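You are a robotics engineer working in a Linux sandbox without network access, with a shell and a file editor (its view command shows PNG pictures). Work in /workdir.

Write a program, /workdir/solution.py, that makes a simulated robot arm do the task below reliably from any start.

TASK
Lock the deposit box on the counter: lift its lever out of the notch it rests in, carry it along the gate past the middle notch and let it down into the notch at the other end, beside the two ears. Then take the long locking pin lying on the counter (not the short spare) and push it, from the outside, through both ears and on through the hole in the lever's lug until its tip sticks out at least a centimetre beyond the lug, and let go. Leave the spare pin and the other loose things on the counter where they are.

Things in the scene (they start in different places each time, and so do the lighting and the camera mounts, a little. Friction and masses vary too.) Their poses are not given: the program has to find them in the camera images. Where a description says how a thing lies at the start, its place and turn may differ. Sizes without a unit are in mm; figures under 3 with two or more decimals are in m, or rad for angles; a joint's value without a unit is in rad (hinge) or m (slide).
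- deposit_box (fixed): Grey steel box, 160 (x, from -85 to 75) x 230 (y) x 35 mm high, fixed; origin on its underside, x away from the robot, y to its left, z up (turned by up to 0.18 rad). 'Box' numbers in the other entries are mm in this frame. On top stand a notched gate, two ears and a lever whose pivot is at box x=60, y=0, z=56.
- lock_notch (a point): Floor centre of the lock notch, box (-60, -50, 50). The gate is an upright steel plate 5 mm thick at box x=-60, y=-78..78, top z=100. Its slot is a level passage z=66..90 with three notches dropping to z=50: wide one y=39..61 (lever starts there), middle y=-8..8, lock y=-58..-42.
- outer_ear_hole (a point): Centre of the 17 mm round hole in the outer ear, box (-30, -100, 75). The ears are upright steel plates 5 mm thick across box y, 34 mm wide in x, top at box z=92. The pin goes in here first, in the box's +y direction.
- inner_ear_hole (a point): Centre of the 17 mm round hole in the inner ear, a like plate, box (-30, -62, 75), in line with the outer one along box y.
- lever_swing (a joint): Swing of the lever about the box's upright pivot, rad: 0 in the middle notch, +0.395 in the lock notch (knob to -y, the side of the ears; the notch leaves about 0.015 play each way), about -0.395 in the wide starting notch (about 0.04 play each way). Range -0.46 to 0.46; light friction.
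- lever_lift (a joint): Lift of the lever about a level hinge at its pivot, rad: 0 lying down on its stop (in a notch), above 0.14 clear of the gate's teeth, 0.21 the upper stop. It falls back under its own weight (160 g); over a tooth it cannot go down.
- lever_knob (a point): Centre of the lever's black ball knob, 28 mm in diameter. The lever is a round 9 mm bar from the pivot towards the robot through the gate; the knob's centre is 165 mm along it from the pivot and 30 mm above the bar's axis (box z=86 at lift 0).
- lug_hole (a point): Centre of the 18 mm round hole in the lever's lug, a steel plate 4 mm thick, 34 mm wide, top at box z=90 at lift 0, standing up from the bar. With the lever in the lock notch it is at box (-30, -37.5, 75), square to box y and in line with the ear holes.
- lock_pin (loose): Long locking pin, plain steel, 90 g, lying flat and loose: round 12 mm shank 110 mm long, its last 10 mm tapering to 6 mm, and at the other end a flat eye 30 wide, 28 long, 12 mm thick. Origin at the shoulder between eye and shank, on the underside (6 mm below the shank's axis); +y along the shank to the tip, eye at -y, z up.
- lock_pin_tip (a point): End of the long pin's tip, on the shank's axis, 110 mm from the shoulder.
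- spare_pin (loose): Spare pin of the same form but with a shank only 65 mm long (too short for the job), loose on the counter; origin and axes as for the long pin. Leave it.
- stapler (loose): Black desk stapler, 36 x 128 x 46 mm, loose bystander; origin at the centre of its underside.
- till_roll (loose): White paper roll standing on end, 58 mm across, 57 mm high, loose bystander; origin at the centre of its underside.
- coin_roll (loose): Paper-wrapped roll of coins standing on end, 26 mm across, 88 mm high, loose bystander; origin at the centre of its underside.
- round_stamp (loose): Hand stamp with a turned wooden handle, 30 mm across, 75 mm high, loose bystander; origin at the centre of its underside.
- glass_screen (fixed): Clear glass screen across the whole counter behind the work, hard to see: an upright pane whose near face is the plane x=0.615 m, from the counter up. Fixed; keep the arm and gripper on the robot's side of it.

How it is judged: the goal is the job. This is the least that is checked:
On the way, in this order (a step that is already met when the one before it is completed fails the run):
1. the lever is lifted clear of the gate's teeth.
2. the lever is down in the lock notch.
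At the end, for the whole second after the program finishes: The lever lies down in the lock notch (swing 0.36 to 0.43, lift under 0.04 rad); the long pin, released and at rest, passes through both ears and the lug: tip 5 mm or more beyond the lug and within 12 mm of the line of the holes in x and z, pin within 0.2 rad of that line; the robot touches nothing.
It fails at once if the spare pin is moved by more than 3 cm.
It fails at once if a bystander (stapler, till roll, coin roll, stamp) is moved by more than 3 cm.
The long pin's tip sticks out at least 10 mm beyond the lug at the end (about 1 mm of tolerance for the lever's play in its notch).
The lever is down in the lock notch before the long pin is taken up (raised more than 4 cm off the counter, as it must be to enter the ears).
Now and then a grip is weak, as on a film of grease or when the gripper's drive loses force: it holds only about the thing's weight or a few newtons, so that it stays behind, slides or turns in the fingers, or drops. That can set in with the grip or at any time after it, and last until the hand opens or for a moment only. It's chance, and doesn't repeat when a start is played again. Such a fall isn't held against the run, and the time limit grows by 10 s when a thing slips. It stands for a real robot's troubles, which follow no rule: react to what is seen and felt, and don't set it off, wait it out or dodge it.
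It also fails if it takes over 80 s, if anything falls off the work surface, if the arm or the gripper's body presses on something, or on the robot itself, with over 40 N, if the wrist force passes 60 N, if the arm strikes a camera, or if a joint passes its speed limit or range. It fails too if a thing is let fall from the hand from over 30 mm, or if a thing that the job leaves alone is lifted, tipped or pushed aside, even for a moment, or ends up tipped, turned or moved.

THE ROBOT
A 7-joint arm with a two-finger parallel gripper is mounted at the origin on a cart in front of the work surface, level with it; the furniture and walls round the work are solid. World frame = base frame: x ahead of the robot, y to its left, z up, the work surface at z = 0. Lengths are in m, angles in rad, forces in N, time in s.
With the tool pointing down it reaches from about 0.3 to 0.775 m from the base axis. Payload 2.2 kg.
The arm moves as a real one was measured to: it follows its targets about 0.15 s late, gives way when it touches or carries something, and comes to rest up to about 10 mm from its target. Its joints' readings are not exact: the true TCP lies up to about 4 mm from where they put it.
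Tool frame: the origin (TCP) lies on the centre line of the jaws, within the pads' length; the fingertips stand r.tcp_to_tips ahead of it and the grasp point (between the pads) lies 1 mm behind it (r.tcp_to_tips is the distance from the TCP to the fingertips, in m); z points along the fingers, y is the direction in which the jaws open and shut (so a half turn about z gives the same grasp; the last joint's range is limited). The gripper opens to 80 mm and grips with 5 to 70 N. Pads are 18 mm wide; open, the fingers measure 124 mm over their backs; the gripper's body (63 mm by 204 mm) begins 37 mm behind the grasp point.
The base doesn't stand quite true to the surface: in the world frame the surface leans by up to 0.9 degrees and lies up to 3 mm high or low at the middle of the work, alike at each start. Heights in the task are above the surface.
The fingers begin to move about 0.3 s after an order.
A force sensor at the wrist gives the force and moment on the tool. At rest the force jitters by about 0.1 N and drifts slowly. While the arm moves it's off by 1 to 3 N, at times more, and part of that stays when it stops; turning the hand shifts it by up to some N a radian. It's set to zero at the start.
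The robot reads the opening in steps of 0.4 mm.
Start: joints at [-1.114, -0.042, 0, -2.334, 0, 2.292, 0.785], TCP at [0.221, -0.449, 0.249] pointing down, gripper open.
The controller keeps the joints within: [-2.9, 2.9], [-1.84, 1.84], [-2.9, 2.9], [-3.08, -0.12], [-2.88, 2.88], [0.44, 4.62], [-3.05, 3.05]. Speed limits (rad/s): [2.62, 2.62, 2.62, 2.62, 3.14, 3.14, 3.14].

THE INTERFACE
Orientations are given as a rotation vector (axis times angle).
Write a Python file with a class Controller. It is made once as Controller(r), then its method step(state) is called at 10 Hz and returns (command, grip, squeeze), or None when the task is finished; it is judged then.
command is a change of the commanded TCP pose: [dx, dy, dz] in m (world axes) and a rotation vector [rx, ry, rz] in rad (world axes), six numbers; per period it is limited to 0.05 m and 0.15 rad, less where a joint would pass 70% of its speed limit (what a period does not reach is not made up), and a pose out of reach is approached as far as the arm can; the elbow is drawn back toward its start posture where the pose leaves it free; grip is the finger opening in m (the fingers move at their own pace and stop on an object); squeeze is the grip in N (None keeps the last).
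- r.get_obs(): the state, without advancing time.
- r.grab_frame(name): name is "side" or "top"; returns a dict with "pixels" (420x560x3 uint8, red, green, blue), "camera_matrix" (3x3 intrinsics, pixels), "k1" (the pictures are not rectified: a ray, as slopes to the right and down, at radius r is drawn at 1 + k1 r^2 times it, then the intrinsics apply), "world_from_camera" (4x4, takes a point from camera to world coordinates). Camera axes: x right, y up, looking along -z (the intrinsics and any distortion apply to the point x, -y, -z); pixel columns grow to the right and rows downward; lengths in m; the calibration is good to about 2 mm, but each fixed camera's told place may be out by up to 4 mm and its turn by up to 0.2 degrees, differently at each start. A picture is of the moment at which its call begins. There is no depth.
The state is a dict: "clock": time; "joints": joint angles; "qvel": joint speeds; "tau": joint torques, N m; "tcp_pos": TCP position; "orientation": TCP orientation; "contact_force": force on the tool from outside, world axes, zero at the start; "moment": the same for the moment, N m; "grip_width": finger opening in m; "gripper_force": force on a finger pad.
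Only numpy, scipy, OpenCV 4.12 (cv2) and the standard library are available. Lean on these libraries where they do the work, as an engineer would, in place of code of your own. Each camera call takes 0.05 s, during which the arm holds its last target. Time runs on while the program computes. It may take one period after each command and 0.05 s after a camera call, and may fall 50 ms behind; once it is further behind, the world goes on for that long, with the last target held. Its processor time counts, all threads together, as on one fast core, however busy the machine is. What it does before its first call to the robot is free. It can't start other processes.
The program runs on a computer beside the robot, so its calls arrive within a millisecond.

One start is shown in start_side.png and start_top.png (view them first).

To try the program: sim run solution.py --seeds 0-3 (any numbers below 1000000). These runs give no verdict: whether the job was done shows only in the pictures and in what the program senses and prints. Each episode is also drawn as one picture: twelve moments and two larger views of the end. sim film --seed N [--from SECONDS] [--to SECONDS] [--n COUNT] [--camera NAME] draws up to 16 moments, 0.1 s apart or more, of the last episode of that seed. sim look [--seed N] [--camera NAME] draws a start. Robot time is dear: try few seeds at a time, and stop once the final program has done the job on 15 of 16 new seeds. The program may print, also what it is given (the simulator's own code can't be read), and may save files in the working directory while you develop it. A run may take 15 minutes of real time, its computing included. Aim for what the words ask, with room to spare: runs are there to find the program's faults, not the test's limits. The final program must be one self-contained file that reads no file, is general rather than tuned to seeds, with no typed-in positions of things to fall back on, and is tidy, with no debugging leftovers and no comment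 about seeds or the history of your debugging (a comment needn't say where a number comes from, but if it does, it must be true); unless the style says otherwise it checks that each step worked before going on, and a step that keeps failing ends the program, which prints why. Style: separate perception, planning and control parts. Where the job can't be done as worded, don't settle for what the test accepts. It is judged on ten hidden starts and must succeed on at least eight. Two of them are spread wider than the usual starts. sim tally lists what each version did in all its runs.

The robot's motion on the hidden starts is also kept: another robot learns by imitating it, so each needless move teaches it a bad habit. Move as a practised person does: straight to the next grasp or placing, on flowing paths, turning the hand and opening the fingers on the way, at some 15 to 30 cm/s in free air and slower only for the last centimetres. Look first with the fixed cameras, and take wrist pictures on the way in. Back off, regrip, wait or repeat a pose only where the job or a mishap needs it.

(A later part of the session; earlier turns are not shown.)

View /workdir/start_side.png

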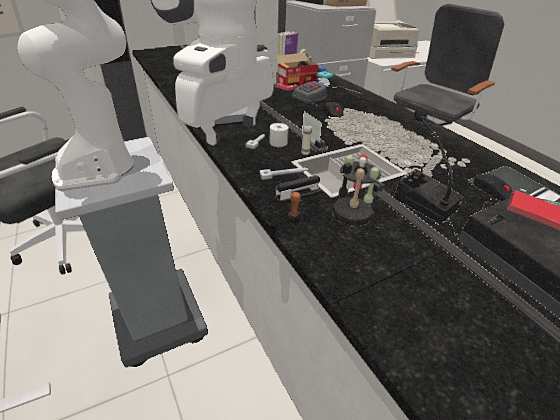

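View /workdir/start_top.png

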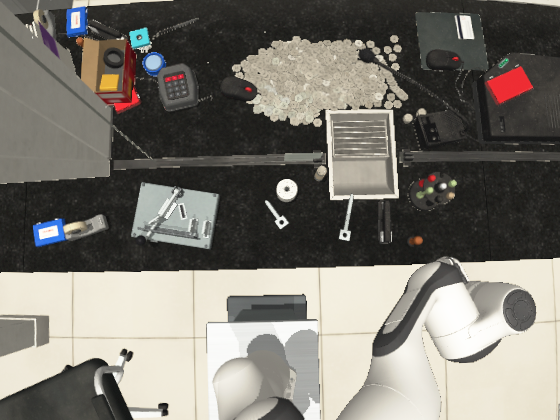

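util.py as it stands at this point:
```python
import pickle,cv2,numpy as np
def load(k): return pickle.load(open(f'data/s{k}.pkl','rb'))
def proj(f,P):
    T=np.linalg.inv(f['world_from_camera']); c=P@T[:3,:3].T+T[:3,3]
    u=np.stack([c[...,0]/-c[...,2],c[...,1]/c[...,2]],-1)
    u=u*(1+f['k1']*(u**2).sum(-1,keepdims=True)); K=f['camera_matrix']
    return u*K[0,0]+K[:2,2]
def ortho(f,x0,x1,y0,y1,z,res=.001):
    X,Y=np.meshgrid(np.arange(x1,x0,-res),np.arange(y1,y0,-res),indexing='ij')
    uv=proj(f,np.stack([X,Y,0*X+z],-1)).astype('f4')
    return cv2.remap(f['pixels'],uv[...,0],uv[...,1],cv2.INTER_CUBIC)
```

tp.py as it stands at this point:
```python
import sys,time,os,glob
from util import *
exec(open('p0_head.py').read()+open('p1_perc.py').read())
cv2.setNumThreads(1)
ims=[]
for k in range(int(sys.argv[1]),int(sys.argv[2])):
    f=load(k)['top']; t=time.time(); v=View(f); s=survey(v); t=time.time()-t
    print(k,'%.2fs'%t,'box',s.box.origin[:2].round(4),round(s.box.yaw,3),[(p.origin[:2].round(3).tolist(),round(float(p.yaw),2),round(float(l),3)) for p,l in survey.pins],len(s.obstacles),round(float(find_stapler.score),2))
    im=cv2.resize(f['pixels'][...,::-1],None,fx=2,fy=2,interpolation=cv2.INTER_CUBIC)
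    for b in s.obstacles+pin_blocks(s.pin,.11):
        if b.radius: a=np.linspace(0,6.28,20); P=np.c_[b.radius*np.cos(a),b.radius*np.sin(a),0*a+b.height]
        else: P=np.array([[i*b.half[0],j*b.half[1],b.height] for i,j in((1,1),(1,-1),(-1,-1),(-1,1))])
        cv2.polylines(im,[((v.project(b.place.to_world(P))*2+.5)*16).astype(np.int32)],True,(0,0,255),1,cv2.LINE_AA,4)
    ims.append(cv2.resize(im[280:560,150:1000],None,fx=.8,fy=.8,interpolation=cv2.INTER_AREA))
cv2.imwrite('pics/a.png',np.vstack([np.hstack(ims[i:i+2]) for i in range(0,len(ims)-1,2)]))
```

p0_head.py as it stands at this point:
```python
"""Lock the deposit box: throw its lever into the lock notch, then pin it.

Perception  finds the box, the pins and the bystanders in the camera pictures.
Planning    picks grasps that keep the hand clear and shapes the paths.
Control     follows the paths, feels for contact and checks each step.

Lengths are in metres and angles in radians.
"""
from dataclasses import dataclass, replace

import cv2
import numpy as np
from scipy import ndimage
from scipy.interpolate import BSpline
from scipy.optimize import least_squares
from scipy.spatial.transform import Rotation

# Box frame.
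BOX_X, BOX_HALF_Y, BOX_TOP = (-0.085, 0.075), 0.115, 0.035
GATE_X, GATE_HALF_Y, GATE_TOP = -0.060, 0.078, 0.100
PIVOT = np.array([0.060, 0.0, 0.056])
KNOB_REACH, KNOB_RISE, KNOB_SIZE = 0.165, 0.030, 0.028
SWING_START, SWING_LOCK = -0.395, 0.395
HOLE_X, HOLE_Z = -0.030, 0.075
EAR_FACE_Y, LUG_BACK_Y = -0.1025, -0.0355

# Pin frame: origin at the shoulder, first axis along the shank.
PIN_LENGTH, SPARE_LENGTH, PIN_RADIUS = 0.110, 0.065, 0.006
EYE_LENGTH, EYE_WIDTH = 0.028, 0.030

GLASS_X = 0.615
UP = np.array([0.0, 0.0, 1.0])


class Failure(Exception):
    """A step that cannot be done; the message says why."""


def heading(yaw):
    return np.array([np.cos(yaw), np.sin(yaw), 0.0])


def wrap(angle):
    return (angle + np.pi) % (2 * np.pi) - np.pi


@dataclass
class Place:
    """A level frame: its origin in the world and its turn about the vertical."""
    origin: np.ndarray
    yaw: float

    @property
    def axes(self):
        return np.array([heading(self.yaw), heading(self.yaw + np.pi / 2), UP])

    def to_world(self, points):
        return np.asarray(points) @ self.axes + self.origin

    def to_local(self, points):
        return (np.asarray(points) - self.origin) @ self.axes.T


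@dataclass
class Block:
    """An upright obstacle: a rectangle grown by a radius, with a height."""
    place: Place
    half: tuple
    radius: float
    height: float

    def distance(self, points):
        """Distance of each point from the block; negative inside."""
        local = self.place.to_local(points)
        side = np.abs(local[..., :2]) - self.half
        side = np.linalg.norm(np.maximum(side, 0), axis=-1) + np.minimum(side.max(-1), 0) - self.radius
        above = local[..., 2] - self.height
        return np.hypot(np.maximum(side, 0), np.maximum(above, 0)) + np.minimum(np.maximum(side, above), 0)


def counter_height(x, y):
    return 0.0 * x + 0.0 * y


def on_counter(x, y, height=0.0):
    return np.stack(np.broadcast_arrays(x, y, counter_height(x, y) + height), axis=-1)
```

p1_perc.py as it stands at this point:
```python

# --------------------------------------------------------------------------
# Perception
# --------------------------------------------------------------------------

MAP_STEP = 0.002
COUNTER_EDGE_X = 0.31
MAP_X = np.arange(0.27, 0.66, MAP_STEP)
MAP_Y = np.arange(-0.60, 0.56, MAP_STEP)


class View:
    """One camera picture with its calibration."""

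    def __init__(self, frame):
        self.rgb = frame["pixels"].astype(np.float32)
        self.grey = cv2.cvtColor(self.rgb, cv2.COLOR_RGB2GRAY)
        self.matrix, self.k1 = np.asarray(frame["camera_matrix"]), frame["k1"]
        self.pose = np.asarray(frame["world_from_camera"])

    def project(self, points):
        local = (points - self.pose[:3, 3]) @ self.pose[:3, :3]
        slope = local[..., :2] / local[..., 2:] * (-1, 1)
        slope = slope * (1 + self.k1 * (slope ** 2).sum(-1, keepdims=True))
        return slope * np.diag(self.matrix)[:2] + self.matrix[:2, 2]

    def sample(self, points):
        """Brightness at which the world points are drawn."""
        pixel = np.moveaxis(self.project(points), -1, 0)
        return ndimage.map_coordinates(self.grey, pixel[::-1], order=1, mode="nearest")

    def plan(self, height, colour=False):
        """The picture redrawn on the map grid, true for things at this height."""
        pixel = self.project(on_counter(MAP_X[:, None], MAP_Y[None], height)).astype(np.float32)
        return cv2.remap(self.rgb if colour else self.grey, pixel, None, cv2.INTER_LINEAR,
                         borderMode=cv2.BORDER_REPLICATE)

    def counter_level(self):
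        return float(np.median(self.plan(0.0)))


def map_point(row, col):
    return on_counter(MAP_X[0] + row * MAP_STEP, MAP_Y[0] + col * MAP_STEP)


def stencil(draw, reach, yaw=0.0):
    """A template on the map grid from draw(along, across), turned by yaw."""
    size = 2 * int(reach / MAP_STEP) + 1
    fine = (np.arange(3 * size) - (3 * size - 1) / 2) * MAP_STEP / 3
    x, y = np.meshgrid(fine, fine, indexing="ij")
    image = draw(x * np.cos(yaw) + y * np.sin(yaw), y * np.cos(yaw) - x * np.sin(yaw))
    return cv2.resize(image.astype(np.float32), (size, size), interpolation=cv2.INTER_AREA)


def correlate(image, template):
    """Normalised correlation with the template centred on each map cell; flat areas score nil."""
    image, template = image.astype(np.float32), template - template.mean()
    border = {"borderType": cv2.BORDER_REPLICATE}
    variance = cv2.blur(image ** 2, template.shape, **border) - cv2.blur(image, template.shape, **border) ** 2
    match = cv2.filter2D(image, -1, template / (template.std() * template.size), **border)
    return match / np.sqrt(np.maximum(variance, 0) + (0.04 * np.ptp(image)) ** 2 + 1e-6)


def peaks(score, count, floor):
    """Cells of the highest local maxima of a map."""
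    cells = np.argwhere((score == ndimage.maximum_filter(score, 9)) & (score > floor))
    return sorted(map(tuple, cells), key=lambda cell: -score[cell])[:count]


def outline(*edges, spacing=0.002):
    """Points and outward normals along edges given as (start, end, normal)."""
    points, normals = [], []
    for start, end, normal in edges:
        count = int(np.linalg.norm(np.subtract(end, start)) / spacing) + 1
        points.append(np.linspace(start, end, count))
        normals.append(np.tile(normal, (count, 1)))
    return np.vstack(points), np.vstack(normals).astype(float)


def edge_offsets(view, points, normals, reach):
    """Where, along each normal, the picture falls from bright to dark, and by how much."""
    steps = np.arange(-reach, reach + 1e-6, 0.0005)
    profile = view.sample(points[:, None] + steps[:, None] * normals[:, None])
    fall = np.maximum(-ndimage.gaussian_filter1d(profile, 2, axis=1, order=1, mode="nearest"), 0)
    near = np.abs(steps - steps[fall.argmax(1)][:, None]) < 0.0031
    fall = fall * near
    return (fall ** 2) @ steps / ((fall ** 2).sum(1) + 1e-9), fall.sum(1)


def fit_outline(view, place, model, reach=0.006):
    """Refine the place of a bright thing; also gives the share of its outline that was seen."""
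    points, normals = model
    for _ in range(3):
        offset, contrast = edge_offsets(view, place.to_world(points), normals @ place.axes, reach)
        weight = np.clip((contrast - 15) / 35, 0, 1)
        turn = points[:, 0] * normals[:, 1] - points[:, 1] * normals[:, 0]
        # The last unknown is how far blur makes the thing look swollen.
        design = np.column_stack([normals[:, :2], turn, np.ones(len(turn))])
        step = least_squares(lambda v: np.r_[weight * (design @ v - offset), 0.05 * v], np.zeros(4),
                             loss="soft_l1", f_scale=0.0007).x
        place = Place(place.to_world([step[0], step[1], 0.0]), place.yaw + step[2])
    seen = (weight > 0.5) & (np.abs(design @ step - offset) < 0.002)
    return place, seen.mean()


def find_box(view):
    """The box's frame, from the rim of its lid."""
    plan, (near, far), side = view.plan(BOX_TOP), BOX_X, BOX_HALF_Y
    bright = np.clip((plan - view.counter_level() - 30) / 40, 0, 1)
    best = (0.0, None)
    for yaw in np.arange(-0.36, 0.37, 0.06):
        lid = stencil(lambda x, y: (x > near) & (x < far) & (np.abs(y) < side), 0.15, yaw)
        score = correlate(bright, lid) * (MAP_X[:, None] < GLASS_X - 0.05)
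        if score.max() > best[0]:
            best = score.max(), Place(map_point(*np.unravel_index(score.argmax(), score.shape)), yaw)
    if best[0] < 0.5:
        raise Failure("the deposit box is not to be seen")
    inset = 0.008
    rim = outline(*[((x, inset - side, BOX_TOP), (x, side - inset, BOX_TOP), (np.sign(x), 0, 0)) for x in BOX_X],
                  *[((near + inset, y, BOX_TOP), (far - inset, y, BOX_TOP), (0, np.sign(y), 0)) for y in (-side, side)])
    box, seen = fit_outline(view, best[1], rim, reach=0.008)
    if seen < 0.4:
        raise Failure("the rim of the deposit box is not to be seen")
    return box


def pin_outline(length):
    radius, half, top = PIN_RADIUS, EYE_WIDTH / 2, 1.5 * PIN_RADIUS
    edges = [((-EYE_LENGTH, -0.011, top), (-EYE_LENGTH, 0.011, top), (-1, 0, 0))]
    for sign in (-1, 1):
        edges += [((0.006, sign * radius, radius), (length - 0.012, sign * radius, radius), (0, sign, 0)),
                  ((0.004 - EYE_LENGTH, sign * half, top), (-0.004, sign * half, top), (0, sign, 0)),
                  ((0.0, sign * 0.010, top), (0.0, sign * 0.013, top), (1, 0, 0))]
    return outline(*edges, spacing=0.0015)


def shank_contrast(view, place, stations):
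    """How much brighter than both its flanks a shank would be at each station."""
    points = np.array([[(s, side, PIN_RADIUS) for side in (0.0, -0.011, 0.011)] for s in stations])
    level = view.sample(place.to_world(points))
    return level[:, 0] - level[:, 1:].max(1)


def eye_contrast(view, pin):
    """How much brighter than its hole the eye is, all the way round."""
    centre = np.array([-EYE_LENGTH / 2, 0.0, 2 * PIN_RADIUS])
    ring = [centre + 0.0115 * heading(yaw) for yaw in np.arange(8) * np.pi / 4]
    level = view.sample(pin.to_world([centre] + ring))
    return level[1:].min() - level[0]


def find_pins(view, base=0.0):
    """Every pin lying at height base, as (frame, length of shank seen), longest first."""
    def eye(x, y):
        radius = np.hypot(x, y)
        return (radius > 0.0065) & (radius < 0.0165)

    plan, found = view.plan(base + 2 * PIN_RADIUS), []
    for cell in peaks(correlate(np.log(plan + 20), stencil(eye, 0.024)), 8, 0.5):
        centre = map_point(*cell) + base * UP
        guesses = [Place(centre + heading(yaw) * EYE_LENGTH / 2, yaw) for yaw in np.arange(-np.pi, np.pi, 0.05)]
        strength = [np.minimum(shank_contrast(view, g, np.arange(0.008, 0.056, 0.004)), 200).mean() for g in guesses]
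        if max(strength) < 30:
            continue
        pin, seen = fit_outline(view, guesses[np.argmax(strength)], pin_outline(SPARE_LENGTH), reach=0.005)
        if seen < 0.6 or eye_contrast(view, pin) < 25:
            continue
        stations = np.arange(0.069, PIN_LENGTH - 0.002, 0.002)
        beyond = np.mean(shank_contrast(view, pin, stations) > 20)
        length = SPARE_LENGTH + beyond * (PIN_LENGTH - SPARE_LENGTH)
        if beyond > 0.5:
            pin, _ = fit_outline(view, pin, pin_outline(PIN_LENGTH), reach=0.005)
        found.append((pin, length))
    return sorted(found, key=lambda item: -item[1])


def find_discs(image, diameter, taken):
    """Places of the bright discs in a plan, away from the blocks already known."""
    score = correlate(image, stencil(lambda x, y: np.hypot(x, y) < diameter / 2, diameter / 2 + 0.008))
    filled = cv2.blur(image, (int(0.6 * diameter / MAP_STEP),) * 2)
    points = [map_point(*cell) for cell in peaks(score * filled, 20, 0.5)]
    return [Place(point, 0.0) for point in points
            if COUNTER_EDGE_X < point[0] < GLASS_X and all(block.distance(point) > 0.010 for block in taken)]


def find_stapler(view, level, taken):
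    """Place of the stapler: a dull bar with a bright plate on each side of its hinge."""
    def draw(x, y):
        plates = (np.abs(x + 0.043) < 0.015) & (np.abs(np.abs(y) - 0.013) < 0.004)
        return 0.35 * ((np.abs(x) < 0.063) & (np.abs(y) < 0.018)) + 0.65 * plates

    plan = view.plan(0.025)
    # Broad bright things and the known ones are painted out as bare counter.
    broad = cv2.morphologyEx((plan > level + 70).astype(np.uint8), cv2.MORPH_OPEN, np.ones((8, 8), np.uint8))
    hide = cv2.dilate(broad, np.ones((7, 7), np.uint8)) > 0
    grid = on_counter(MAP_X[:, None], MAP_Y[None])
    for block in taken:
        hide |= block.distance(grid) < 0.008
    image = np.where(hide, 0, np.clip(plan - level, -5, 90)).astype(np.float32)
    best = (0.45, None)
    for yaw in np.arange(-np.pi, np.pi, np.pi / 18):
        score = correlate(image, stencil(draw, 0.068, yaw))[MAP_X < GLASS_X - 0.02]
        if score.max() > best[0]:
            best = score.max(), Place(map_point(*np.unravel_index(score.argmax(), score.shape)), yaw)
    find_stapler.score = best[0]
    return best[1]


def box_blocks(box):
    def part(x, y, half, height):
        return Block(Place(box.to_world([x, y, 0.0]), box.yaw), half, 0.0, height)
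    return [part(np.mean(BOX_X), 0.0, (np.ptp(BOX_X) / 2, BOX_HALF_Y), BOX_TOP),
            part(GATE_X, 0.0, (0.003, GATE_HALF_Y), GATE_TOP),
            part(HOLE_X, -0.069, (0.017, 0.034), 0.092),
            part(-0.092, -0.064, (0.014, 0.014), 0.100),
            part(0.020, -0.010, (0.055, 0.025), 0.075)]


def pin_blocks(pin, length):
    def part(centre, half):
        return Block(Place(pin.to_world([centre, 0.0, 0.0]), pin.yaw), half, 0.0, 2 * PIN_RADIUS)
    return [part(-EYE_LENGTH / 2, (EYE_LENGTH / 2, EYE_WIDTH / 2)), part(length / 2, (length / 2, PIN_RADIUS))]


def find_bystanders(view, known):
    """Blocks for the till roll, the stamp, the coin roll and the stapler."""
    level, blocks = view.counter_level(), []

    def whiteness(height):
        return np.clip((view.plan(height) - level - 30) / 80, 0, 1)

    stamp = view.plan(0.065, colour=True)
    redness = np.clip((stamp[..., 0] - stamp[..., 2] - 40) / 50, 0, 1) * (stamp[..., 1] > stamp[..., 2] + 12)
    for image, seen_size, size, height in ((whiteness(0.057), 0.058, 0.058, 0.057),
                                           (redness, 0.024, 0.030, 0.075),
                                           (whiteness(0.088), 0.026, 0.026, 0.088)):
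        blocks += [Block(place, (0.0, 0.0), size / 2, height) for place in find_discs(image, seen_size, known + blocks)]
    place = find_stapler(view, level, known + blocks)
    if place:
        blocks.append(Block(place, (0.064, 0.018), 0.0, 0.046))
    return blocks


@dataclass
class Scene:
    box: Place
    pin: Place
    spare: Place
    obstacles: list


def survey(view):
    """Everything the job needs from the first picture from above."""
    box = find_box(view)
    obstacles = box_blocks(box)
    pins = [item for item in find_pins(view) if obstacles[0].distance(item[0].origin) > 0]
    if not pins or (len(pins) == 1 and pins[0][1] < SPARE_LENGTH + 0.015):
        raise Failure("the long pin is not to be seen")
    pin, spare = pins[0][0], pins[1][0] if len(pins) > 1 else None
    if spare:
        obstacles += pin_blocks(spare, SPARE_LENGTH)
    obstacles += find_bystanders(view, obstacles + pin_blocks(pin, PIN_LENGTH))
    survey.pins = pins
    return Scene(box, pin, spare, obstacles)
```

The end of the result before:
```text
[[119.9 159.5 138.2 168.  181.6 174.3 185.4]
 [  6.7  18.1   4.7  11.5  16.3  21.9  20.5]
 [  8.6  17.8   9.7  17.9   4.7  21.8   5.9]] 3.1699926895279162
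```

```bash
cd /workdir; python3 - <<'E'
s=open('p0_head.py').read()
s=s.replace('''GLASS_X = 0.615
UP = np.array([0.0, 0.0, 1.0])
''','''GLASS_X = 0.615
UP = np.array([0.0, 0.0, 1.0])

# How the base stands to the counter, calibrated by touching it with the fingertips.
COUNTER_SLOPE = np.array([0.0075, 0.0075])
COUNTER_RISE = 0.0010
LEAN = Rotation.from_rotvec([COUNTER_SLOPE[1], -COUNTER_SLOPE[0], 0.0])
''')
s=s.replace('''    """A level frame: its origin in the world and its turn about the vertical."""''','''    """A frame level with the counter: its origin in the world and its turn."""''')
s=s.replace('''    @property
    def axes(self):
        return np.array([heading(self.yaw), heading(self.yaw + np.pi / 2), UP])
''','''    @cached_property
    def axes(self):
        return LEAN.apply([heading(self.yaw), heading(self.yaw + np.pi / 2), UP])
''').replace("from dataclasses import dataclass, replace\n","from dataclasses import dataclass, replace\nfrom functools import cached_property\n")
s=s.replace("    return 0.0 * x + 0.0 * y","    return COUNTER_RISE + COUNTER_SLOPE[0] * x + COUNTER_SLOPE[1] * y")
s=s.replace('''        """Distance of each point from the block; negative inside."""''','''        """Distance of each point from the block, negative inside.

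        Room above it counts double, as heights are known better than places.
        """''').replace("above = local[..., 2] - self.height","above = 2 * (local[..., 2] - self.height)")
open('p0_head.py','w').write(s)
s=open('p1_perc.py').read()
s=s.replace('''    points = [map_point(*cell) for cell in peaks(score * filled, 20, 0.5)]
    return [Place(point, 0.0) for point in points
            if COUNTER_EDGE_X < point[0] < GLASS_X and all(block.distance(point) > 0.010 for block in taken)]
''','''    rim = np.array([heading(yaw) for yaw in np.arange(16) * np.pi / 8])[:, :2].T * (diameter / 2 + 0.005) / MAP_STEP
    places = []
    for cell in peaks(score * filled, 20, 0.45):
        point = map_point(*cell)
        around = ndimage.map_coordinates(image, np.array(cell)[:, None] + rim, order=1, mode="nearest")
        if (np.mean(around < 0.4) > 0.55 and point[0] < GLASS_X - diameter / 2
                and all(block.distance(point) > 0.010 for block in taken)):
            places.append(Place(point, 0.0))
    return places
''').replace("\nCOUNTER_EDGE_X = 0.31","")
s=s.replace("np.arange(-np.pi, np.pi, np.pi / 18)","np.arange(-np.pi, np.pi, np.pi / 24)")
s=s.replace('''    return Scene(box, pin, spare, obstacles)
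''','''    # Bare counter is dark; so is the ground under the long pin once it is taken.
    bare = view.plan(0.0) < view.counter_level() + 45
    for block in pin_blocks(pin, PIN_LENGTH):
        bare |= block.distance(on_counter(MAP_X[:, None], MAP_Y[None])) < 0.006
    bare = ndimage.binary_closing(bare, iterations=2)
    return Scene(box, pin, spare, obstacles, ndimage.distance_transform_edt(bare) * MAP_STEP)


def sight_shank(view, tip, axis):
    """How far to its left and ahead the tip of a held pin is seen from where it is believed.

    None if no shank shows there; the second figure is None if the tip itself is hidden.
    """
    left = np.cross(UP, axis)
    back = np.arange(0.012, 0.075, 0.002)
    across = np.arange(-0.014, 0.0141, 0.0005)

    def ridge(points):
        centre = np.minimum(view.sample(points + 0.002 * left), view.sample(points - 0.002 * left))
        return centre - np.maximum(view.sample(points + 0.010 * left), view.sample(points - 0.010 * left))

    line = tip - back[:, None] * axis
    contrast = ridge(line[:, None] + across[:, None] * left)
    best = np.clip(contrast, 0, None).sum(0).argmax()
    shown = contrast[:, best] > 40
    if shown.sum() < 8:
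        return None
    line = line[shown] + across[best] * left
    normals = np.tile(left, (len(line), 1))
    edges = [edge_offsets(view, line + sign * PIN_RADIUS * left, sign * normals, 0.005)[0] for sign in (1, -1)]
    aside = across[best] + np.median(edges[0] - edges[1]) / 2
    ahead = np.arange(-0.030, 0.020, 0.0005)
    level = view.sample(tip + aside * left + ahead[:, None] * axis)
    dark = level < (np.median(view.sample(line)) + view.counter_level()) / 2
    sight_shank.info = shown.sum(), np.polyfit(-back[shown], (edges[0] - edges[1]) / 2, 1)[0]
    return aside, ahead[dark.argmax()] if dark.any() and not dark[0] else None
''').replace('''    obstacles: list
''','''    obstacles: list
    room: np.ndarray  # map of the distance to the nearest thing that is not bare counter
''')
open('p1_perc.py','w').write(s)
E
cat > p2_plan.py <<'E'

# --------------------------------------------------------------------------
# Planning
#
# A hand pose is (x, y, z, yaw, pitch, roll): the TCP in the world, and the
# turn from pointing straight at the counter with the jaws across heading yaw.
# --------------------------------------------------------------------------

PERIOD = 0.1
SPEED, ACCELERATION, TURN_RATE = 0.30, 0.6, 1.2
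MARGIN = 0.012              # room kept round the hand, for the camera's error
TIP_GAP = 0.003             # fingertips above the counter at a grasp
TCP_TO_TIPS = 0.008
EYE_OPENING, SHANK_OPENING, KNOB_OPENING = 0.050, 0.034, 0.060
LIFT_CARRY = 0.185
STAGING = 0.035             # gap between tip and ear at which the pin is sighted


def rotation(pose):
    return LEAN * Rotation.from_euler("ZYX", np.asarray(pose)[..., 3:] + (0.0, 0.0, np.pi))


def hand_pose(position, turn, near_yaw):
    yaw, pitch, roll = (LEAN.inv() * turn).as_euler("ZYX")
    return np.r_[position, near_yaw + wrap(yaw - near_yaw), pitch, wrap(roll - np.pi)]


def raised(pose, height):
    return pose + np.r_[0.0, 0.0, height, 0.0, 0.0, 0.0]


def wrist_can_turn(pose):
    """Whether the last joint stays inside its range."""
    return abs(np.pi / 4 + np.arctan2(pose[1], pose[0]) - pose[3]) < 2.85


def hand_points(opening):
    """Points on the gripper's body and fingers, in the tool frame."""
    body = [(x, y, -0.038) for x in (-0.0315, -0.0105, 0.0105, 0.0315) for y in np.linspace(-0.102, 0.102, 13)]
    body += [(x, y, -0.105) for x in (-0.0315, 0.0315) for y in (-0.102, 0.102)]
    fingers = [(x, sign * (opening / 2 + back), z) for x in (-0.010, 0.010) for sign in (-1, 1)
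               for back, z in ((0.0, TCP_TO_TIPS), (0.012, TCP_TO_TIPS), (0.022, -0.010))]
    return np.array(body + fingers)


def clearance(poses, points, obstacles):
    """For each pose, the least room between the tool's points and the obstacles or the glass."""
    poses = np.atleast_2d(poses)
    world = points @ rotation(poses).as_matrix().transpose(0, 2, 1) + poses[:, None, :3]
    room = GLASS_X - world[..., 0].max(1)
    for block in obstacles:
        near = block.distance(poses[:, :3]) < 0.17 + 2 * np.maximum(poses[:, 2] - block.height, 0)
        near &= world[..., 2].min(1) < block.height + 0.025
        if near.any():
            room[near] = np.minimum(room[near], block.distance(world[near]).min(1))
    return room


def curve(corners, count=120):
    """A smooth path that rounds the corners of a chain of poses."""
    inner = np.linspace(0, 1, len(corners) - 1)
    return BSpline(np.r_[0, 0, inner, 1, 1], np.array(corners), 2)(np.linspace(0, 1, count))


def distances(path):
    return np.r_[0, np.cumsum(np.linalg.norm(np.diff(path[:, :3], axis=0), axis=1))]


def timetable(path, speed=SPEED, first=0.0, last=0.0):
    """The time at each pose of a path, within the speed limits and easing in and out."""
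    step = np.diff(path, axis=0)
    length = np.hypot(np.linalg.norm(step[:, :3], axis=1), np.linalg.norm(step[:, 3:], axis=1) * speed / TURN_RATE)
    along = np.r_[0, np.cumsum(length)]
    middle = (along[1:] + along[:-1]) / 2
    direction = step[:, :3] / (length[:, None] + 1e-9)
    bend = np.linalg.norm(np.gradient(direction, axis=0), axis=1) / (length + 1e-9)
    limit = np.minimum(speed ** 2, ACCELERATION / (bend + 1e-6))
    limit, middle = np.r_[first ** 2, limit, last ** 2], np.r_[0, middle, along[-1]]
    pace = np.sqrt((limit + 2 * ACCELERATION * np.abs(middle[:, None] - middle)).min(1))[1:-1]
    return np.r_[0, np.cumsum(length / (pace + 1e-6))]


def timed(path, **speeds):
    """The path sampled once a period."""
    times = timetable(path, **speeds)
    ticks = np.linspace(0, times[-1], max(int(np.ceil(times[-1] / PERIOD)), 1) + 1)[1:]
    return np.column_stack([np.interp(ticks, times, column) for column in path.T])


def line(start, end, **speeds):
    return timed(np.linspace(start, end, 40), **speeds)


def plan_travel(start, goal, points, obstacles, arrive=UP):
    """The quickest clear path that leaves upward and comes in to the goal from a direction.

    Gives the path and how far it falls short of the room wanted.
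    """
    ends = clearance([start, goal], points, obstacles)
    options = []
    for hop in (0.025, 0.045, 0.07, 0.10, 0.13, 0.16, 0.20):
        top = min(start[2], goal[2]) + hop
        entry = goal + np.r_[arrive * 0.035, 0, 0, 0]
        leave = [raised(start, min(0.035, top - start[2]))] if top > start[2] else []
        for inward in (0.0, 0.05):
            over_start, over_goal = start.copy(), entry.copy()
            over_start[2], over_goal[2] = max(top, start[2]), max(top, goal[2])
            middle = [over_start + share * (over_goal - over_start) for share in (0.12, 0.88)]
            for corner in middle:
                corner[0] -= inward
            entry[2] = min(entry[2], over_goal[2])
            path = curve([start] + leave + middle + [entry, goal])
            options.append((timetable(path)[-1] + 4 * inward, path))
    best = (np.inf, None)
    for _, path in sorted(options, key=lambda option: option[0]):
        along = distances(path)[::3]
        wanted = np.minimum(2 * MARGIN, np.minimum(ends[0] + 0.15 * along, ends[1] + 0.15 * (along[-1] - along)))
        lack = np.max(wanted - 0.003 - clearance(path[::3], points, obstacles))
        if lack < best[0]:
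            best = lack, path
        if lack <= 0:
            break
    return best[1], max(best[0], 0.0)


def knob_pose(box, swing, lift):
    """The hand round the knob, its jaws square to the lever."""
    reach = KNOB_REACH * np.cos(lift) - KNOB_RISE * np.sin(lift)
    rise = KNOB_REACH * np.sin(lift) + KNOB_RISE * np.cos(lift)
    centre = box.to_world(PIVOT - reach * heading(swing) + rise * UP)
    return np.r_[centre - 0.001 * UP, box.yaw + swing, 0.0, 0.0]


def swing_at(box, position):
    x, y, _ = PIVOT - box.to_local(position)
    return np.arctan2(y, x)


def plan_throw(box, swing, lift, end_swing):
    """The knob's way up out of its notch and along the gate."""
    end_swing = max(end_swing, swing + 0.01)
    corners = [(swing, lift), (swing, max(lift, LIFT_CARRY - 0.07)), (swing, LIFT_CARRY),
               (min(swing + 0.10, end_swing - 0.005), LIFT_CARRY), (end_swing, LIFT_CARRY)]
    return np.array([knob_pose(box, *angles) for angles in curve(corners, 80)])


@dataclass
class Grasp:
    """A way of holding the pin: where along it, and how the hand is turned on it."""
    station: float
    roll: float = 0.0
    flip: float = 0.0       # the hand's yaw less the pin's

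    @property
    def by_eye(self):
        return self.station < 0

    @property
    def opening(self):
        return EYE_OPENING if self.by_eye else SHANK_OPENING

    @property
    def width(self):
        return EYE_WIDTH if self.by_eye else 2 * PIN_RADIUS

    def pose(self, pin):
        dip = abs(self.roll) * (self.opening / 2 + 0.004)
        height = TCP_TO_TIPS + max(TIP_GAP, 0.0015 + dip)
        return np.r_[pin.to_world([self.station, 0.0, height]), pin.yaw + self.flip, 0.0, self.roll]


@dataclass
class Hold:
    """The held pin's tip and direction in the tool frame."""
    grasp: Grasp
    tip: np.ndarray
    axis: np.ndarray

    @classmethod
    def of(cls, grasp, pin, pose):
        """The jaws centre and square the pin; its height and pitch are the counter's."""
        into_hand = rotation(pose).inv()
        axis = into_hand.apply(pin.axes[0]) * (1, 0, 1)
        axis /= np.linalg.norm(axis)
        station = pin.to_local(pose[:3])[0]
        gripped = into_hand.apply(pin.to_world([station, 0.0, PIN_RADIUS]) - pose[:3]) * (1, 0, 1)
        return cls(grasp, gripped + (PIN_LENGTH - station) * axis, axis)

    def points(self):
        shank = self.tip - np.linspace(0, PIN_LENGTH + EYE_LENGTH, 9)[:, None] * self.axis
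        return np.vstack([hand_points(self.grasp.width), shank + PIN_RADIUS * UP])

    def pose(self, tip, yaw, roll=0.0):
        """The hand pose that holds the pin level along yaw, with its tip at a point."""
        pose = np.r_[tip, yaw + self.grasp.flip, -self.axis[2] / self.axis[0], roll]
        pose[:3] -= rotation(pose).apply(self.tip)
        return pose

    def in_world(self, pose):
        turn = rotation(pose)
        return pose[:3] + turn.apply(self.tip), turn.apply(self.axis)


def hole_line(box, depth):
    """The point on the line of the holes at a depth past the outer ear's face."""
    return box.to_world([HOLE_X, EAR_FACE_Y + depth, HOLE_Z])


def plan_insertion_roll(scene, hold):
    """The least roll about the pin that keeps the hand off the glass and the bystanders."""
    def room(roll):
        poses = [hold.pose(hole_line(scene.box, depth), scene.box.yaw + np.pi / 2, roll)
                 for depth in np.linspace(-STAGING, PIN_LENGTH - 0.010, 8)]
        return min(clearance(poses, hand_points(EYE_OPENING), scene.obstacles[BOX_PARTS:]).min(), MARGIN + 0.004)
    return max((0.0, 0.1, -0.1, 0.2, -0.2, 0.3, -0.3), key=room)


def plan_carry(scene, hold, start):
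    """The path from a grasp to the front of the outer ear, and the roll of the hand there."""
    roll = plan_insertion_roll(scene, hold)
    goal = hold.pose(hole_line(scene.box, -STAGING), scene.box.yaw + np.pi / 2, roll)
    goal[3] = wrap(goal[3])
    path, lack = plan_travel(start, goal, hold.points(), scene.obstacles, arrive=-scene.box.axes[1])
    return path, lack, roll


def eye_grasps():
    return [Grasp(station, roll) for roll in (0.0, 0.07, -0.07, 0.12, -0.12) for station in (-0.013, -0.009, -0.017)]


def shank_grasps():
    return [Grasp(station, roll) for station in np.arange(0.022, 0.085, 0.008) for roll in (0.0, 0.12, -0.12)]


def grasp_room(scene, pin, grasps):
    return clearance([grasp.pose(pin) for grasp in grasps], hand_points(grasps[0].opening), scene.obstacles)


def plan_grasp(scene, pin, yaw_now):
    """The eye if the hand has room there, else the shank, with the wrist turned the shorter way."""
    options = [*zip(eye_grasps(), grasp_room(scene, pin, eye_grasps())),
               *zip(shank_grasps(), grasp_room(scene, pin, shank_grasps()))]
    grasp, room = max(options, key=lambda option: min(option[1], MARGIN) + 0.003 * option[0].by_eye)
    if room < 0.002:
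        raise Failure("there is no room for the hand at the long pin")
    choices = []
    for half_turns in range(-2, 3):
        turned = replace(grasp, flip=half_turns * np.pi, roll=grasp.roll * (-1) ** half_turns)
        pose = turned.pose(pin)
        if wrist_can_turn(pose):
            final_yaw = wrap(scene.box.yaw + np.pi / 2 + turned.flip)
            cost = 0.6 * abs(pose[3] - yaw_now) + abs(final_yaw - pose[3])
            if turned.by_eye:
                cost += 300 * plan_carry(scene, Hold.of(turned, pin, pose), pose)[1]
            choices.append((cost, turned))
    return min(choices, key=lambda choice: choice[0])[1]


def plan_resting_place(scene, hold, pose):
    """The nearest bare spot where the held pin can be laid and then taken by the eye."""
    pin_yaw, station = pose[3] - hold.grasp.flip, hold.grasp.station
    x, y, turn = np.meshgrid(np.arange(-0.18, 0.181, 0.02), np.arange(-0.30, 0.301, 0.02), np.arange(-6, 7) * 0.3)
    shifts = np.column_stack([x.ravel(), y.ravel(), turn.ravel()])
    shifts = shifts[np.argsort(np.hypot(shifts[:, 0], shifts[:, 1]) + 0.12 * np.abs(shifts[:, 2]), kind="stable")]
    along = np.linspace(-EYE_LENGTH, PIN_LENGTH, 8) - station
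    yaws = pin_yaw + shifts[:, 2:]
    rows = (pose[0] + shifts[:, :1] + along * np.cos(yaws) - MAP_X[0]) / MAP_STEP
    cols = (pose[1] + shifts[:, 1:2] + along * np.sin(yaws) - MAP_Y[0]) / MAP_STEP
    bare = ndimage.map_coordinates(scene.room, [rows, cols], order=0).min(1) > 0.025
    flat = replace(hold.grasp, roll=0.0)
    for dx, dy, turn in shifts[bare][:400]:
        gripped = on_counter(pose[0] + dx, pose[1] + dy)
        pin = Place(Place(gripped, pin_yaw + turn).to_world([-station, 0.0, 0.0]), pin_yaw + turn)
        poses = [replace(flat, station=s).pose(pin) for s in np.linspace(station, -0.013, 3)]
        points = np.vstack([hand_points(EYE_OPENING), hold.points()])
        if wrist_can_turn(poses[0]) and clearance(poses, points, scene.obstacles).min() > MARGIN + 0.004:
            return pin
    raise Failure("there is no bare spot to lay the pin on")

E
sed -i 's/^def box_blocks(box):/BOX_PARTS = 5\n\n\ndef box_blocks(box):/' p1_perc.py
cat > p3_ctrl.py <<'E'

# --------------------------------------------------------------------------
# Control
# --------------------------------------------------------------------------

# The arm's links (a, d, quarter turns of twist) and the flange-to-TCP length.
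LINKS = ((0, 0.333, 0), (0, 0, -1), (0, 0.316, 1), (0.0825, 0, 1), (-0.0825, 0.384, -1), (0, 0, 1), (0.088, 0, 1))
# How far each joint trails its target through friction, fitted to logged moves.
DEAD_BAND = np.array([0.007, 0.018, 0.005, 0.012, 0.016, 0.022, 0.020])
# The arm's lag, as weights on the last four wanted poses, oldest first.
LAG = np.array([0.2, 0.35, 0.3, 0.15])


def jacobian(joints, tcp):
    frame, columns = np.eye(4), []
    for (a, d, quarters), angle in zip(LINKS, joints):
        ct, st, c, s = np.cos(quarters * np.pi / 2), np.sin(quarters * np.pi / 2), np.cos(angle), np.sin(angle)
        frame = frame @ [[c, -s, 0, a], [s * ct, c * ct, -st, -st * d], [s * st, c * st, ct, ct * d], [0, 0, 0, 1]]
        columns.append(np.r_[np.cross(frame[:3, 2], tcp - frame[:3, 3]), frame[:3, 2]])
    return np.array(columns).T


def twist(to, start):
    return np.r_[to[:3] - start[:3], (rotation(to) * rotation(start).inv()).as_rotvec()]


def capped(vector, limit):
    return vector * min(1.0, limit / (np.linalg.norm(vector) + 1e-12))


class Arm:
    """Makes the hand follow wanted poses, making up for joint friction and sag."""

    def __init__(self, state):
        self.pose = np.zeros(6)
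        self.tare = np.zeros(3)
        self.sense(state)
        self.wanted = [self.pose] * len(LAG)
        self.target = self.pose[:3], rotation(self.pose)
        self.trim = np.zeros(6)
        self.drive = np.zeros(7)        # which way each joint is being driven, -1 to 1
        self.tool = np.zeros(3)         # the point of the tool that is steered
        self.grip, self.squeeze = state["grip_width"], 20.0

    def sense(self, state):
        self.state = state
        self.pose = hand_pose(state["tcp_pos"], Rotation.from_rotvec(state["orientation"]), self.pose[3])
        self.width = state["grip_width"]

    @property
    def force(self):
        return self.state["contact_force"] - self.tare

    def zero_force(self):
        self.tare = np.array(self.state["contact_force"])

    @property
    def goal(self):
        return self.wanted[-1]

    def error(self, pose):
        error = twist(pose, self.pose)
        error[:3] += rotation(pose).apply(self.tool) - rotation(self.pose).apply(self.tool)
        return error

    def command(self, pose):
        error = self.error(LAG @ self.wanted)
        motion = twist(pose, self.goal)
        self.wanted = self.wanted[1:] + [np.array(pose)]
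        calm = 1 / (1 + (np.linalg.norm(motion[:3]) / 0.012) ** 2 + (np.linalg.norm(motion[3:]) / 0.06) ** 2)
        self.trim += 0.3 * calm * error - 0.3 * (1 - calm) * self.trim
        self.trim = np.r_[capped(self.trim[:3], 0.012), capped(self.trim[3:], 0.04)]
        jac = jacobian(self.state["joints"], self.pose[:3])
        inverse = np.linalg.pinv(jac, rcond=0.01)
        drift = (np.eye(7) - inverse @ jac) @ self.state["qvel"] * PERIOD
        self.drive = np.clip(self.drive + (inverse @ (motion + 0.3 * calm * error) + drift) / 0.003, -1, 1)
        offset = self.trim + jac @ (0.8 * DEAD_BAND * self.drive)
        position, turn = self.target
        move = capped(pose[:3] + offset[:3] - position, 0.045)
        spin = capped((Rotation.from_rotvec(offset[3:]) * rotation(pose) * turn.inv()).as_rotvec(), 0.148)
        self.target = position + move, Rotation.from_rotvec(spin) * turn
        return np.r_[move, spin], self.grip, self.squeeze

    def halt(self):
        """Give up the part of the path that the hand has not yet covered."""
        self.wanted = [self.pose] * len(LAG)
        self.drive *= 0.3

    def follow(self, poses, until=None, give=None):
        """Go through the poses, and stop early with what until() returns once that is true.

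        give() names the directions in which the path is to yield to force.
        """
        shift = np.zeros(6)
        for pose in poses:
            for direction in give() if give else ():
                push = self.force @ direction
                shift[:3] += direction * np.clip(0.00015 * (push - np.clip(push, -3, 3)), -0.0012, 0.0012)
            yield self.command(pose + shift)
            reason = until() if until else None
            if reason:
                return reason
        return None

    def hold(self, periods, **watch):
        return (yield from self.follow([self.goal] * periods, **watch))

    def settle(self, tolerance, periods=8):
        if np.linalg.norm(self.error(self.goal)[:3]) > tolerance:
            yield from self.hold(periods, until=lambda: np.linalg.norm(self.error(self.goal)[:3]) < tolerance)

    def close(self, squeeze, give=None):
        """Shut the fingers and wait until they stand still."""
        self.grip, self.squeeze = 0.0, squeeze
        widths = [self.width]

        def shut():
            widths.append(self.width)
            return len(widths) > 4 and widths[-2] - widths[-1] < 0.0005 and (
                self.state["gripper_force"] > 0.5 * squeeze or len(widths) > 9)
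        yield from self.hold(15, until=shut, give=give)

    def open(self, opening):
        """Open the fingers and wait until they have let go."""
        self.grip, free = opening, min(self.width + 0.006, opening - 0.002)
        yield from self.hold(10, until=lambda: self.width > free)


class Controller:
    def __init__(self, r):
        self.robot = r
        self.arm = self.scene = None
        self.job = self.run()

    def step(self, state):
        if self.arm is None:
            self.arm = Arm(state)
        self.arm.sense(state)
        try:
            return next(self.job, None)
        except Failure as failure:
            print(f"Stopped: {failure}.")
            return None

    def look(self, camera="top"):
        return View(self.robot.grab_frame(camera))

    def run(self):
        self.scene = survey(self.look())
        yield from self.lock_lever()
        yield from self.pin_lever()
        print("The box is locked.")

    # The lever

    def lock_lever(self):
        arm, box = self.arm, self.scene.box
        swing, lift = SWING_START, 0.0
        arm.grip = KNOB_OPENING
        goal = knob_pose(box, swing, lift)
        above = raised(goal, 0.11)
        yield from arm.follow(timed(curve([arm.goal, (arm.goal + above) / 2, above, raised(goal, 0.04), goal])))
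        for _ in range(5):
            arm.zero_force()
            yield from arm.close(25.0, give=lambda: [rotation(arm.pose).apply([0, 1, 0])])
            if self.has_knob():
                trouble = yield from self.throw_lever(lift)
                if not trouble:
                    yield from arm.open(0.046)
                    return
            else:
                trouble = "missed"
            raise Failure(f"lever {trouble}")
        raise Failure("the lever could not be put into the lock notch")

    def has_knob(self):
        return abs(self.arm.width - KNOB_SIZE) < 0.0025

    def throw_lever(self, lift):
        """Lift the gripped lever, swing it to the gate's end and lower it; says what went wrong."""
        arm, box = self.arm, self.scene.box

        def radial():
            return box.axes[0] * np.cos(swing_at(box, arm.pose[:3])) + box.axes[1] * np.sin(swing_at(box, arm.pose[:3]))

        def onward():
            return np.cross(radial(), UP)

        def swinging(limit):
            return "lost" if not self.has_knob() else "blocked" if -arm.force @ onward() > limit else None

        def lowering():
            return "lost" if not self.has_knob() else "down" if arm.force[2] > 5 else None

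        path = plan_throw(box, swing_at(box, arm.goal[:3]), lift, SWING_LOCK - 0.04)
        stop = yield from arm.follow(timed(path, speed=0.18, last=0.035), lambda: swinging(12), lambda: [radial()])
        if not stop:
            bias = arm.goal - path[-1]
            feel = [knob_pose(box, s, LIFT_CARRY) + bias for s in np.arange(SWING_LOCK - 0.02, SWING_LOCK + 0.13, 0.02)]
            stop = yield from arm.follow(feel, lambda: swinging(5), lambda: [radial()])
        arm.halt()
        swing = swing_at(box, arm.pose[:3])
        print("wall", stop, swing)
        if stop != "blocked" or swing < SWING_LOCK - 0.05:
            return stop or "no wall"
        swing -= 0.012
        bias = np.r_[radial() * ((arm.pose - knob_pose(box, swing, LIFT_CARRY))[:3] @ radial()), 0, 0, 0]
        path = np.array([knob_pose(box, swing, lift) + bias for lift in np.linspace(LIFT_CARRY, 0.008, 30)])
        stop = yield from arm.follow(timed(path, speed=0.08), lowering, lambda: [radial(), onward()])
        stop = stop or (yield from arm.hold(2, until=lowering))
        height = arm.pose[2] - knob_pose(box, swing, 0.0)[2]
        print("lowered", stop, height)
        if stop:
            arm.halt()
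        return "lost" if stop == "lost" else "stuck" if height > 0.010 else None

    # The pin

    def pin_lever(self):
        arm, scene = self.arm, self.scene
        hold = yield from self.take_pin(scene.pin)
        if not hold.grasp.by_eye:
            pin = yield from self.lay_down(hold)
            hold = yield from self.take_pin(pin)
        path, lack, roll = plan_carry(scene, hold, arm.goal)
        print("carry", lack, roll, path[:, 2].max())
        arm.tool = hold.tip
        yield from arm.follow(timed(path, speed=0.25, last=0.04))
        yield from self.insert(hold, roll)
        yield from arm.open(EYE_OPENING)
        arm.tool = np.zeros(3)
        away = arm.goal - np.r_[0.12 * scene.box.axes[1] - 0.07 * UP, 0, 0, 0]
        yield from arm.follow(timed(curve([arm.goal, raised(arm.goal, 0.05), away])))
        yield from arm.hold(2)
        self.look()

    def take_pin(self, pin):
        arm, scene = self.arm, self.scene
        grasp = plan_grasp(scene, pin, arm.goal[3])
        goal = grasp.pose(pin)
        path, lack = plan_travel(arm.goal, raised(goal, 0.004), hand_points(grasp.opening), scene.obstacles)
        print("grasp", grasp, grasp_room(scene, pin, [grasp]), lack, path[:, 2].max())
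        arm.grip = grasp.opening
        yield from arm.follow(timed(path, last=0.03))
        yield from arm.follow(line(arm.goal, goal, speed=0.02, first=0.02))
        yield from arm.close(60.0)
        if abs(arm.width - grasp.width) > 0.002:
            raise Failure("missed pin")
        return Hold.of(grasp, pin, arm.pose)

    def lay_down(self, hold):
        arm, scene = self.arm, self.scene
        pin = plan_resting_place(scene, hold, arm.goal)
        goal = hold.pose(pin.to_world([PIN_LENGTH, 0.0, PIN_RADIUS + 0.001]), pin.yaw)
        path, lack = plan_travel(arm.goal, goal, hold.points(), scene.obstacles)
        print("lay", pin, lack)
        yield from arm.follow(timed(path, speed=0.2))
        yield from arm.open(EYE_OPENING)
        return pin

    def insert(self, hold, roll):
        arm, box = self.arm, self.scene.box
        yaw = arm.goal[3] - hold.grasp.flip
        tip, axis = hold.in_world(arm.pose)
        seen = sight_shank(self.look(), tip, axis)
        print("seen", seen, sight_shank.info, box.to_local(tip))
        if seen is None:
            raise Failure("no pin")
        aside, ahead = seen
        shift = aside * np.cross(UP, axis) + (ahead or 0.0) * axis

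        def at(depth):
            return hold.pose(hole_line(box, depth) - shift, yaw, roll)

        def blocked():
            return "blocked" if -arm.force @ box.axes[1] > 8 else None

        yield from arm.follow(timed(curve([arm.goal, at(-0.022), at(-0.006)]), speed=0.05, first=0.04, last=0.03))
        arm.zero_force()
        stop = yield from arm.follow(line(at(-0.006), at(0.012), speed=0.03, first=0.03, last=0.03), blocked,
                                     lambda: [box.axes[0], UP])
        yield from self.probe(hold, shift)
        if not stop:
            end = arm.goal + at(PIN_LENGTH - 0.006) - at(0.012)
            stop = yield from arm.follow(line(arm.goal, end, speed=0.05, first=0.03), blocked, lambda: [box.axes[0], UP])
        if stop:
            arm.halt()
            raise Failure(f"blocked at {box.to_local(hold.in_world(arm.pose)[0] + shift)}")

    def probe(self, hold, shift):
        self.dbg = hold, shift
        yield from ()
E
cat > devtail.py <<'E'

import pickle as _pk, os as _os, time as _tm
_Base = Controller
class Controller(_Base):
    def __init__(s, r):
        super().__init__(r)
        _os.makedirs('logs', exist_ok=True)
        n = 0
        while True:
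            try: s.f = open(f'logs/{n}.pkl', 'xb'); break
            except FileExistsError: n += 1
        print('log', n)
    def look(s, camera='top'):
        f = s.robot.grab_frame(camera)
        _pk.dump(('frame', camera, s.arm.state['clock'], s.arm.pose, f), s.f)
        return View(f)
    def step(s, st):
        out = super().step(st)
        g = s.job; names = []
        while g is not None and hasattr(g, 'gi_code'):
            names.append(g.gi_code.co_name); g = g.gi_yieldfrom
        a = s.arm
        _pk.dump(('step', st, a.pose, LAG @ a.wanted, a.goal, a.trim.copy(), a.force, '/'.join(names[2:]), a.tool, s.scene and (s.scene.box.origin, s.scene.box.yaw)), s.f); s.f.flush()
        return out
E
cat > build.sh <<'E'
cat p0_head.py p1_perc.py p2_plan.py p3_ctrl.py > solution.py; cat solution.py devtail.py $1 > dev.py
E
cat > show.py <<'E'
import sys,pickle,numpy as np
exec(open('solution.py').read())
np.set_printoptions(precision=1,suppress=True,linewidth=220,formatter={'float':lambda x:'%6.1f'%x})
def rd(n):
    f=open(f'logs/{n}.pkl','rb');L=[]
    while True:
        try:L.append(pickle.load(f))
        except Exception: return L
if __name__=='__main__':
  L=rd(sys.argv[1]);t0,t1=(float(sys.argv[2]),float(sys.argv[3])) if len(sys.argv)>2 else (0,99)
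  prev=None
  for e in L:
    if e[0]!='step':continue
    _,st,pose,exp,goal,trim,F,name,tool,b=e
    box=Place(*b)
    if prev is not None and t0<=st['clock']<=t1:
        tip=pose[:3]+rotation(pose).apply(tool); et=prev[:3]+rotation(prev).apply(tool)
        print('%5.2f'%st['clock'],box.to_local(tip)*1000,'e',(tip-et)@box.axes.T*1000,(pose-prev)[3:]*1000,'F',st['contact_force']@box.axes.T,'M',st['moment']*100,'w%.1f g%.0f'%(st['grip_width']*1000,st['gripper_force']),name[:22])
    prev=exp
E
cat > tplan.py <<'E'
import sys,time
from util import *
exec(open('solution.py').read())
cv2.setNumThreads(1)
for k in range(16):
    s=survey(View(load(k)['top'])); st=knob_pose(s.box,.395,0); t=time.time()
    g=plan_grasp(s,s.pin,st[3]); t1=time.time()
    p,l=plan_travel(st,g.pose(s.pin),hand_points(g.opening),s.obstacles); t2=time.time()
    h=Hold.of(g,s.pin,g.pose(s.pin))
    print(k,len(s.obstacles),'s%.3f r%.2f f%.1f room%.3f'%(g.station,g.roll,g.flip,grasp_room(s,s.pin,[g])[0]),'reach lack%.3f z%.3f T%.1f'%(l,p[:,2].max(),timetable(p)[-1]),'cpu %.2f %.2f'%(t1-t,t2-t1),end=' ')
    if g.by_eye:
        p,l,r=plan_carry(s,h,g.pose(s.pin)); print('carry lack%.3f z%.3f T%.1f roll%.1f'%(l,p[:,2].max(),timetable(p)[-1],r),p[[0,-1],3].round(2),'%.2f'%(time.time()-t2))
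    else: print(s.pin.origin.round(3),s.pin.yaw,plan_resting_place(s,h,g.pose(s.pin)),time.time()-t2)
E
sh build.sh; OMP_NUM_THREADS=1 python3 tplan.py
```

```text
Traceback (most recent call last):
  File "/workdir/tplan.py", line 7, in <module>
    g=plan_grasp(s,s.pin,st[3]); t1=time.time()
  File "<string>", line 650, in plan_grasp
Failure: there is no room for the hand at the long pin
```

```bash
cd /workdir; cat > t2.py <<'E'
from util import *
exec(open('solution.py').read())
np.set_printoptions(precision=1,suppress=True,linewidth=200)
for k in (0,5,1,12):
    s=survey(View(load(k)['top']))
    print(k,[(b.place.origin[:2].round(3).tolist(),b.height) for b in s.obstacles[5:]])
    print(grasp_room(s,s.pin,eye_grasps())*1000); print((grasp_room(s,s.pin,shank_grasps())*1000).reshape(-1,3).T)
E
python3 t2.py
```

```text
0 [([0.407, -0.198], 0.012), ([0.45, -0.182], 0.012), ([0.412, -0.058], 0.057), ([0.44, 0.462], 0.057), ([0.424, 0.558], 0.057), ([0.382, -0.46], 0.075), ([0.57, -0.042], 0.088), ([0.524, -0.546], 0.088), ([0.506, -0.476], 0.088), ([0.516, -0.516], 0.088), ([0.488, -0.536], 0.088), ([0.494, -0.446], 0.088), ([0.3, -0.52], 0.088), ([0.498, -0.376], 0.088), ([0.424, -0.366], 0.046)]
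[-17.5 -14.5 -20.4 -21.7 -18.8 -24.7 -15.5 -12.5 -18.4 -24.9 -22.  -27.9 -13.8 -10.9 -16.8]
[[ -6.7  -1.3  -6.9  -4.9  -3.8  -7.2  -2.5  -0.8]
 [ -9.7  -2.6 -10.2  -7.   -5.5 -11.1  -4.1  -1.6]
 [ -6.4  -1.1  -6.6  -4.7  -3.6  -6.9  -2.4  -1.3]]
5 [([0.358, -0.229], 0.012), ([0.404, -0.235], 0.012), ([0.436, -0.064], 0.057), ([0.434, 0.462], 0.057), ([0.402, -0.47], 0.075), ([0.528, -0.172], 0.088), ([0.516, -0.544], 0.088), ([0.498, -0.476], 0.088), ([0.508, -0.514], 0.088), ([0.482, -0.534], 0.088), ([0.492, -0.204], 0.088), ([0.49, -0.376], 0.088), ([0.286, -0.51], 0.088), ([0.422, -0.354], 0.046)]
[-26.2 -23.8 -28.7 -23.9 -21.4 -26.3 -31.4 -28.9 -33.8 -21.9 -19.5 -24.4 -35.1 -32.7 -37.6]
[[ -4.7   0.2   5.1  10.   14.9  19.9  21.9  13.9]
 [ -0.5   4.5   9.4  14.3  19.2  24.1  21.6  13.6]
 [-13.6  -8.7  -3.8   1.1   6.   10.9  15.8  14.1]]
1 [([0.354, -0.106], 0.012), ([0.4, -0.1], 0.012), ([0.438, -0.008], 0.057), ([0.434, 0.466], 0.057), ([0.388, -0.456], 0.075), ([0.558, -0.156], 0.088), ([0.5, -0.472], 0.088), ([0.52, -0.542], 0.088), ([0.512, -0.51], 0.088), ([0.484, -0.532], 0.088), ([0.49, -0.37], 0.088), ([0.536, -0.376], 0.088), ([0.39, -0.33], 0.046)]
[-10.5 -11.7  -9.9 -12.7 -14.1 -11.5  -5.5  -2.9  -9.2 -14.  -15.5 -12.7  -4.9  -2.4  -8.1]
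[[-10.8 -10.9 -12.   -9.5  -4.5   1.8   8.7  13.7]
 [-14.3 -14.4 -15.8 -12.7  -7.   -0.2   7.2  11.6]
 [  8.5  10.2  10.2   8.7  10.2   8.7  10.   13. ]]
12 [([0.398, -0.091], 0.012), ([0.441, -0.11], 0.012), ([0.532, -0.05], 0.057), ([0.438, 0.464], 0.057), ([0.432, -0.412], 0.075), ([0.566, -0.166], 0.088), ([0.52, -0.542], 0.088), ([0.502, -0.474], 0.088), ([0.514, -0.512], 0.088), ([0.486, -0.534], 0.088), ([0.3, -0.51], 0.088), ([0.41, -0.336], 0.046)]
[-4.7 -5.2 -4.3 -5.3 -5.8 -4.8 -3.9 -4.4 -3.5 -7.1 -7.1 -7.1 -3.2 -3.7 -2.7]
[[-0.9  0.5 -0.4  1.6  5.7  5.7  5.8 10.4]
 [-7.1 -6.2 -5.3 -5.  -5.  -5.   0.2  8.2]
 [ 0.6  2.   1.   1.8  9.8 17.7 18.1 21.5]]
```

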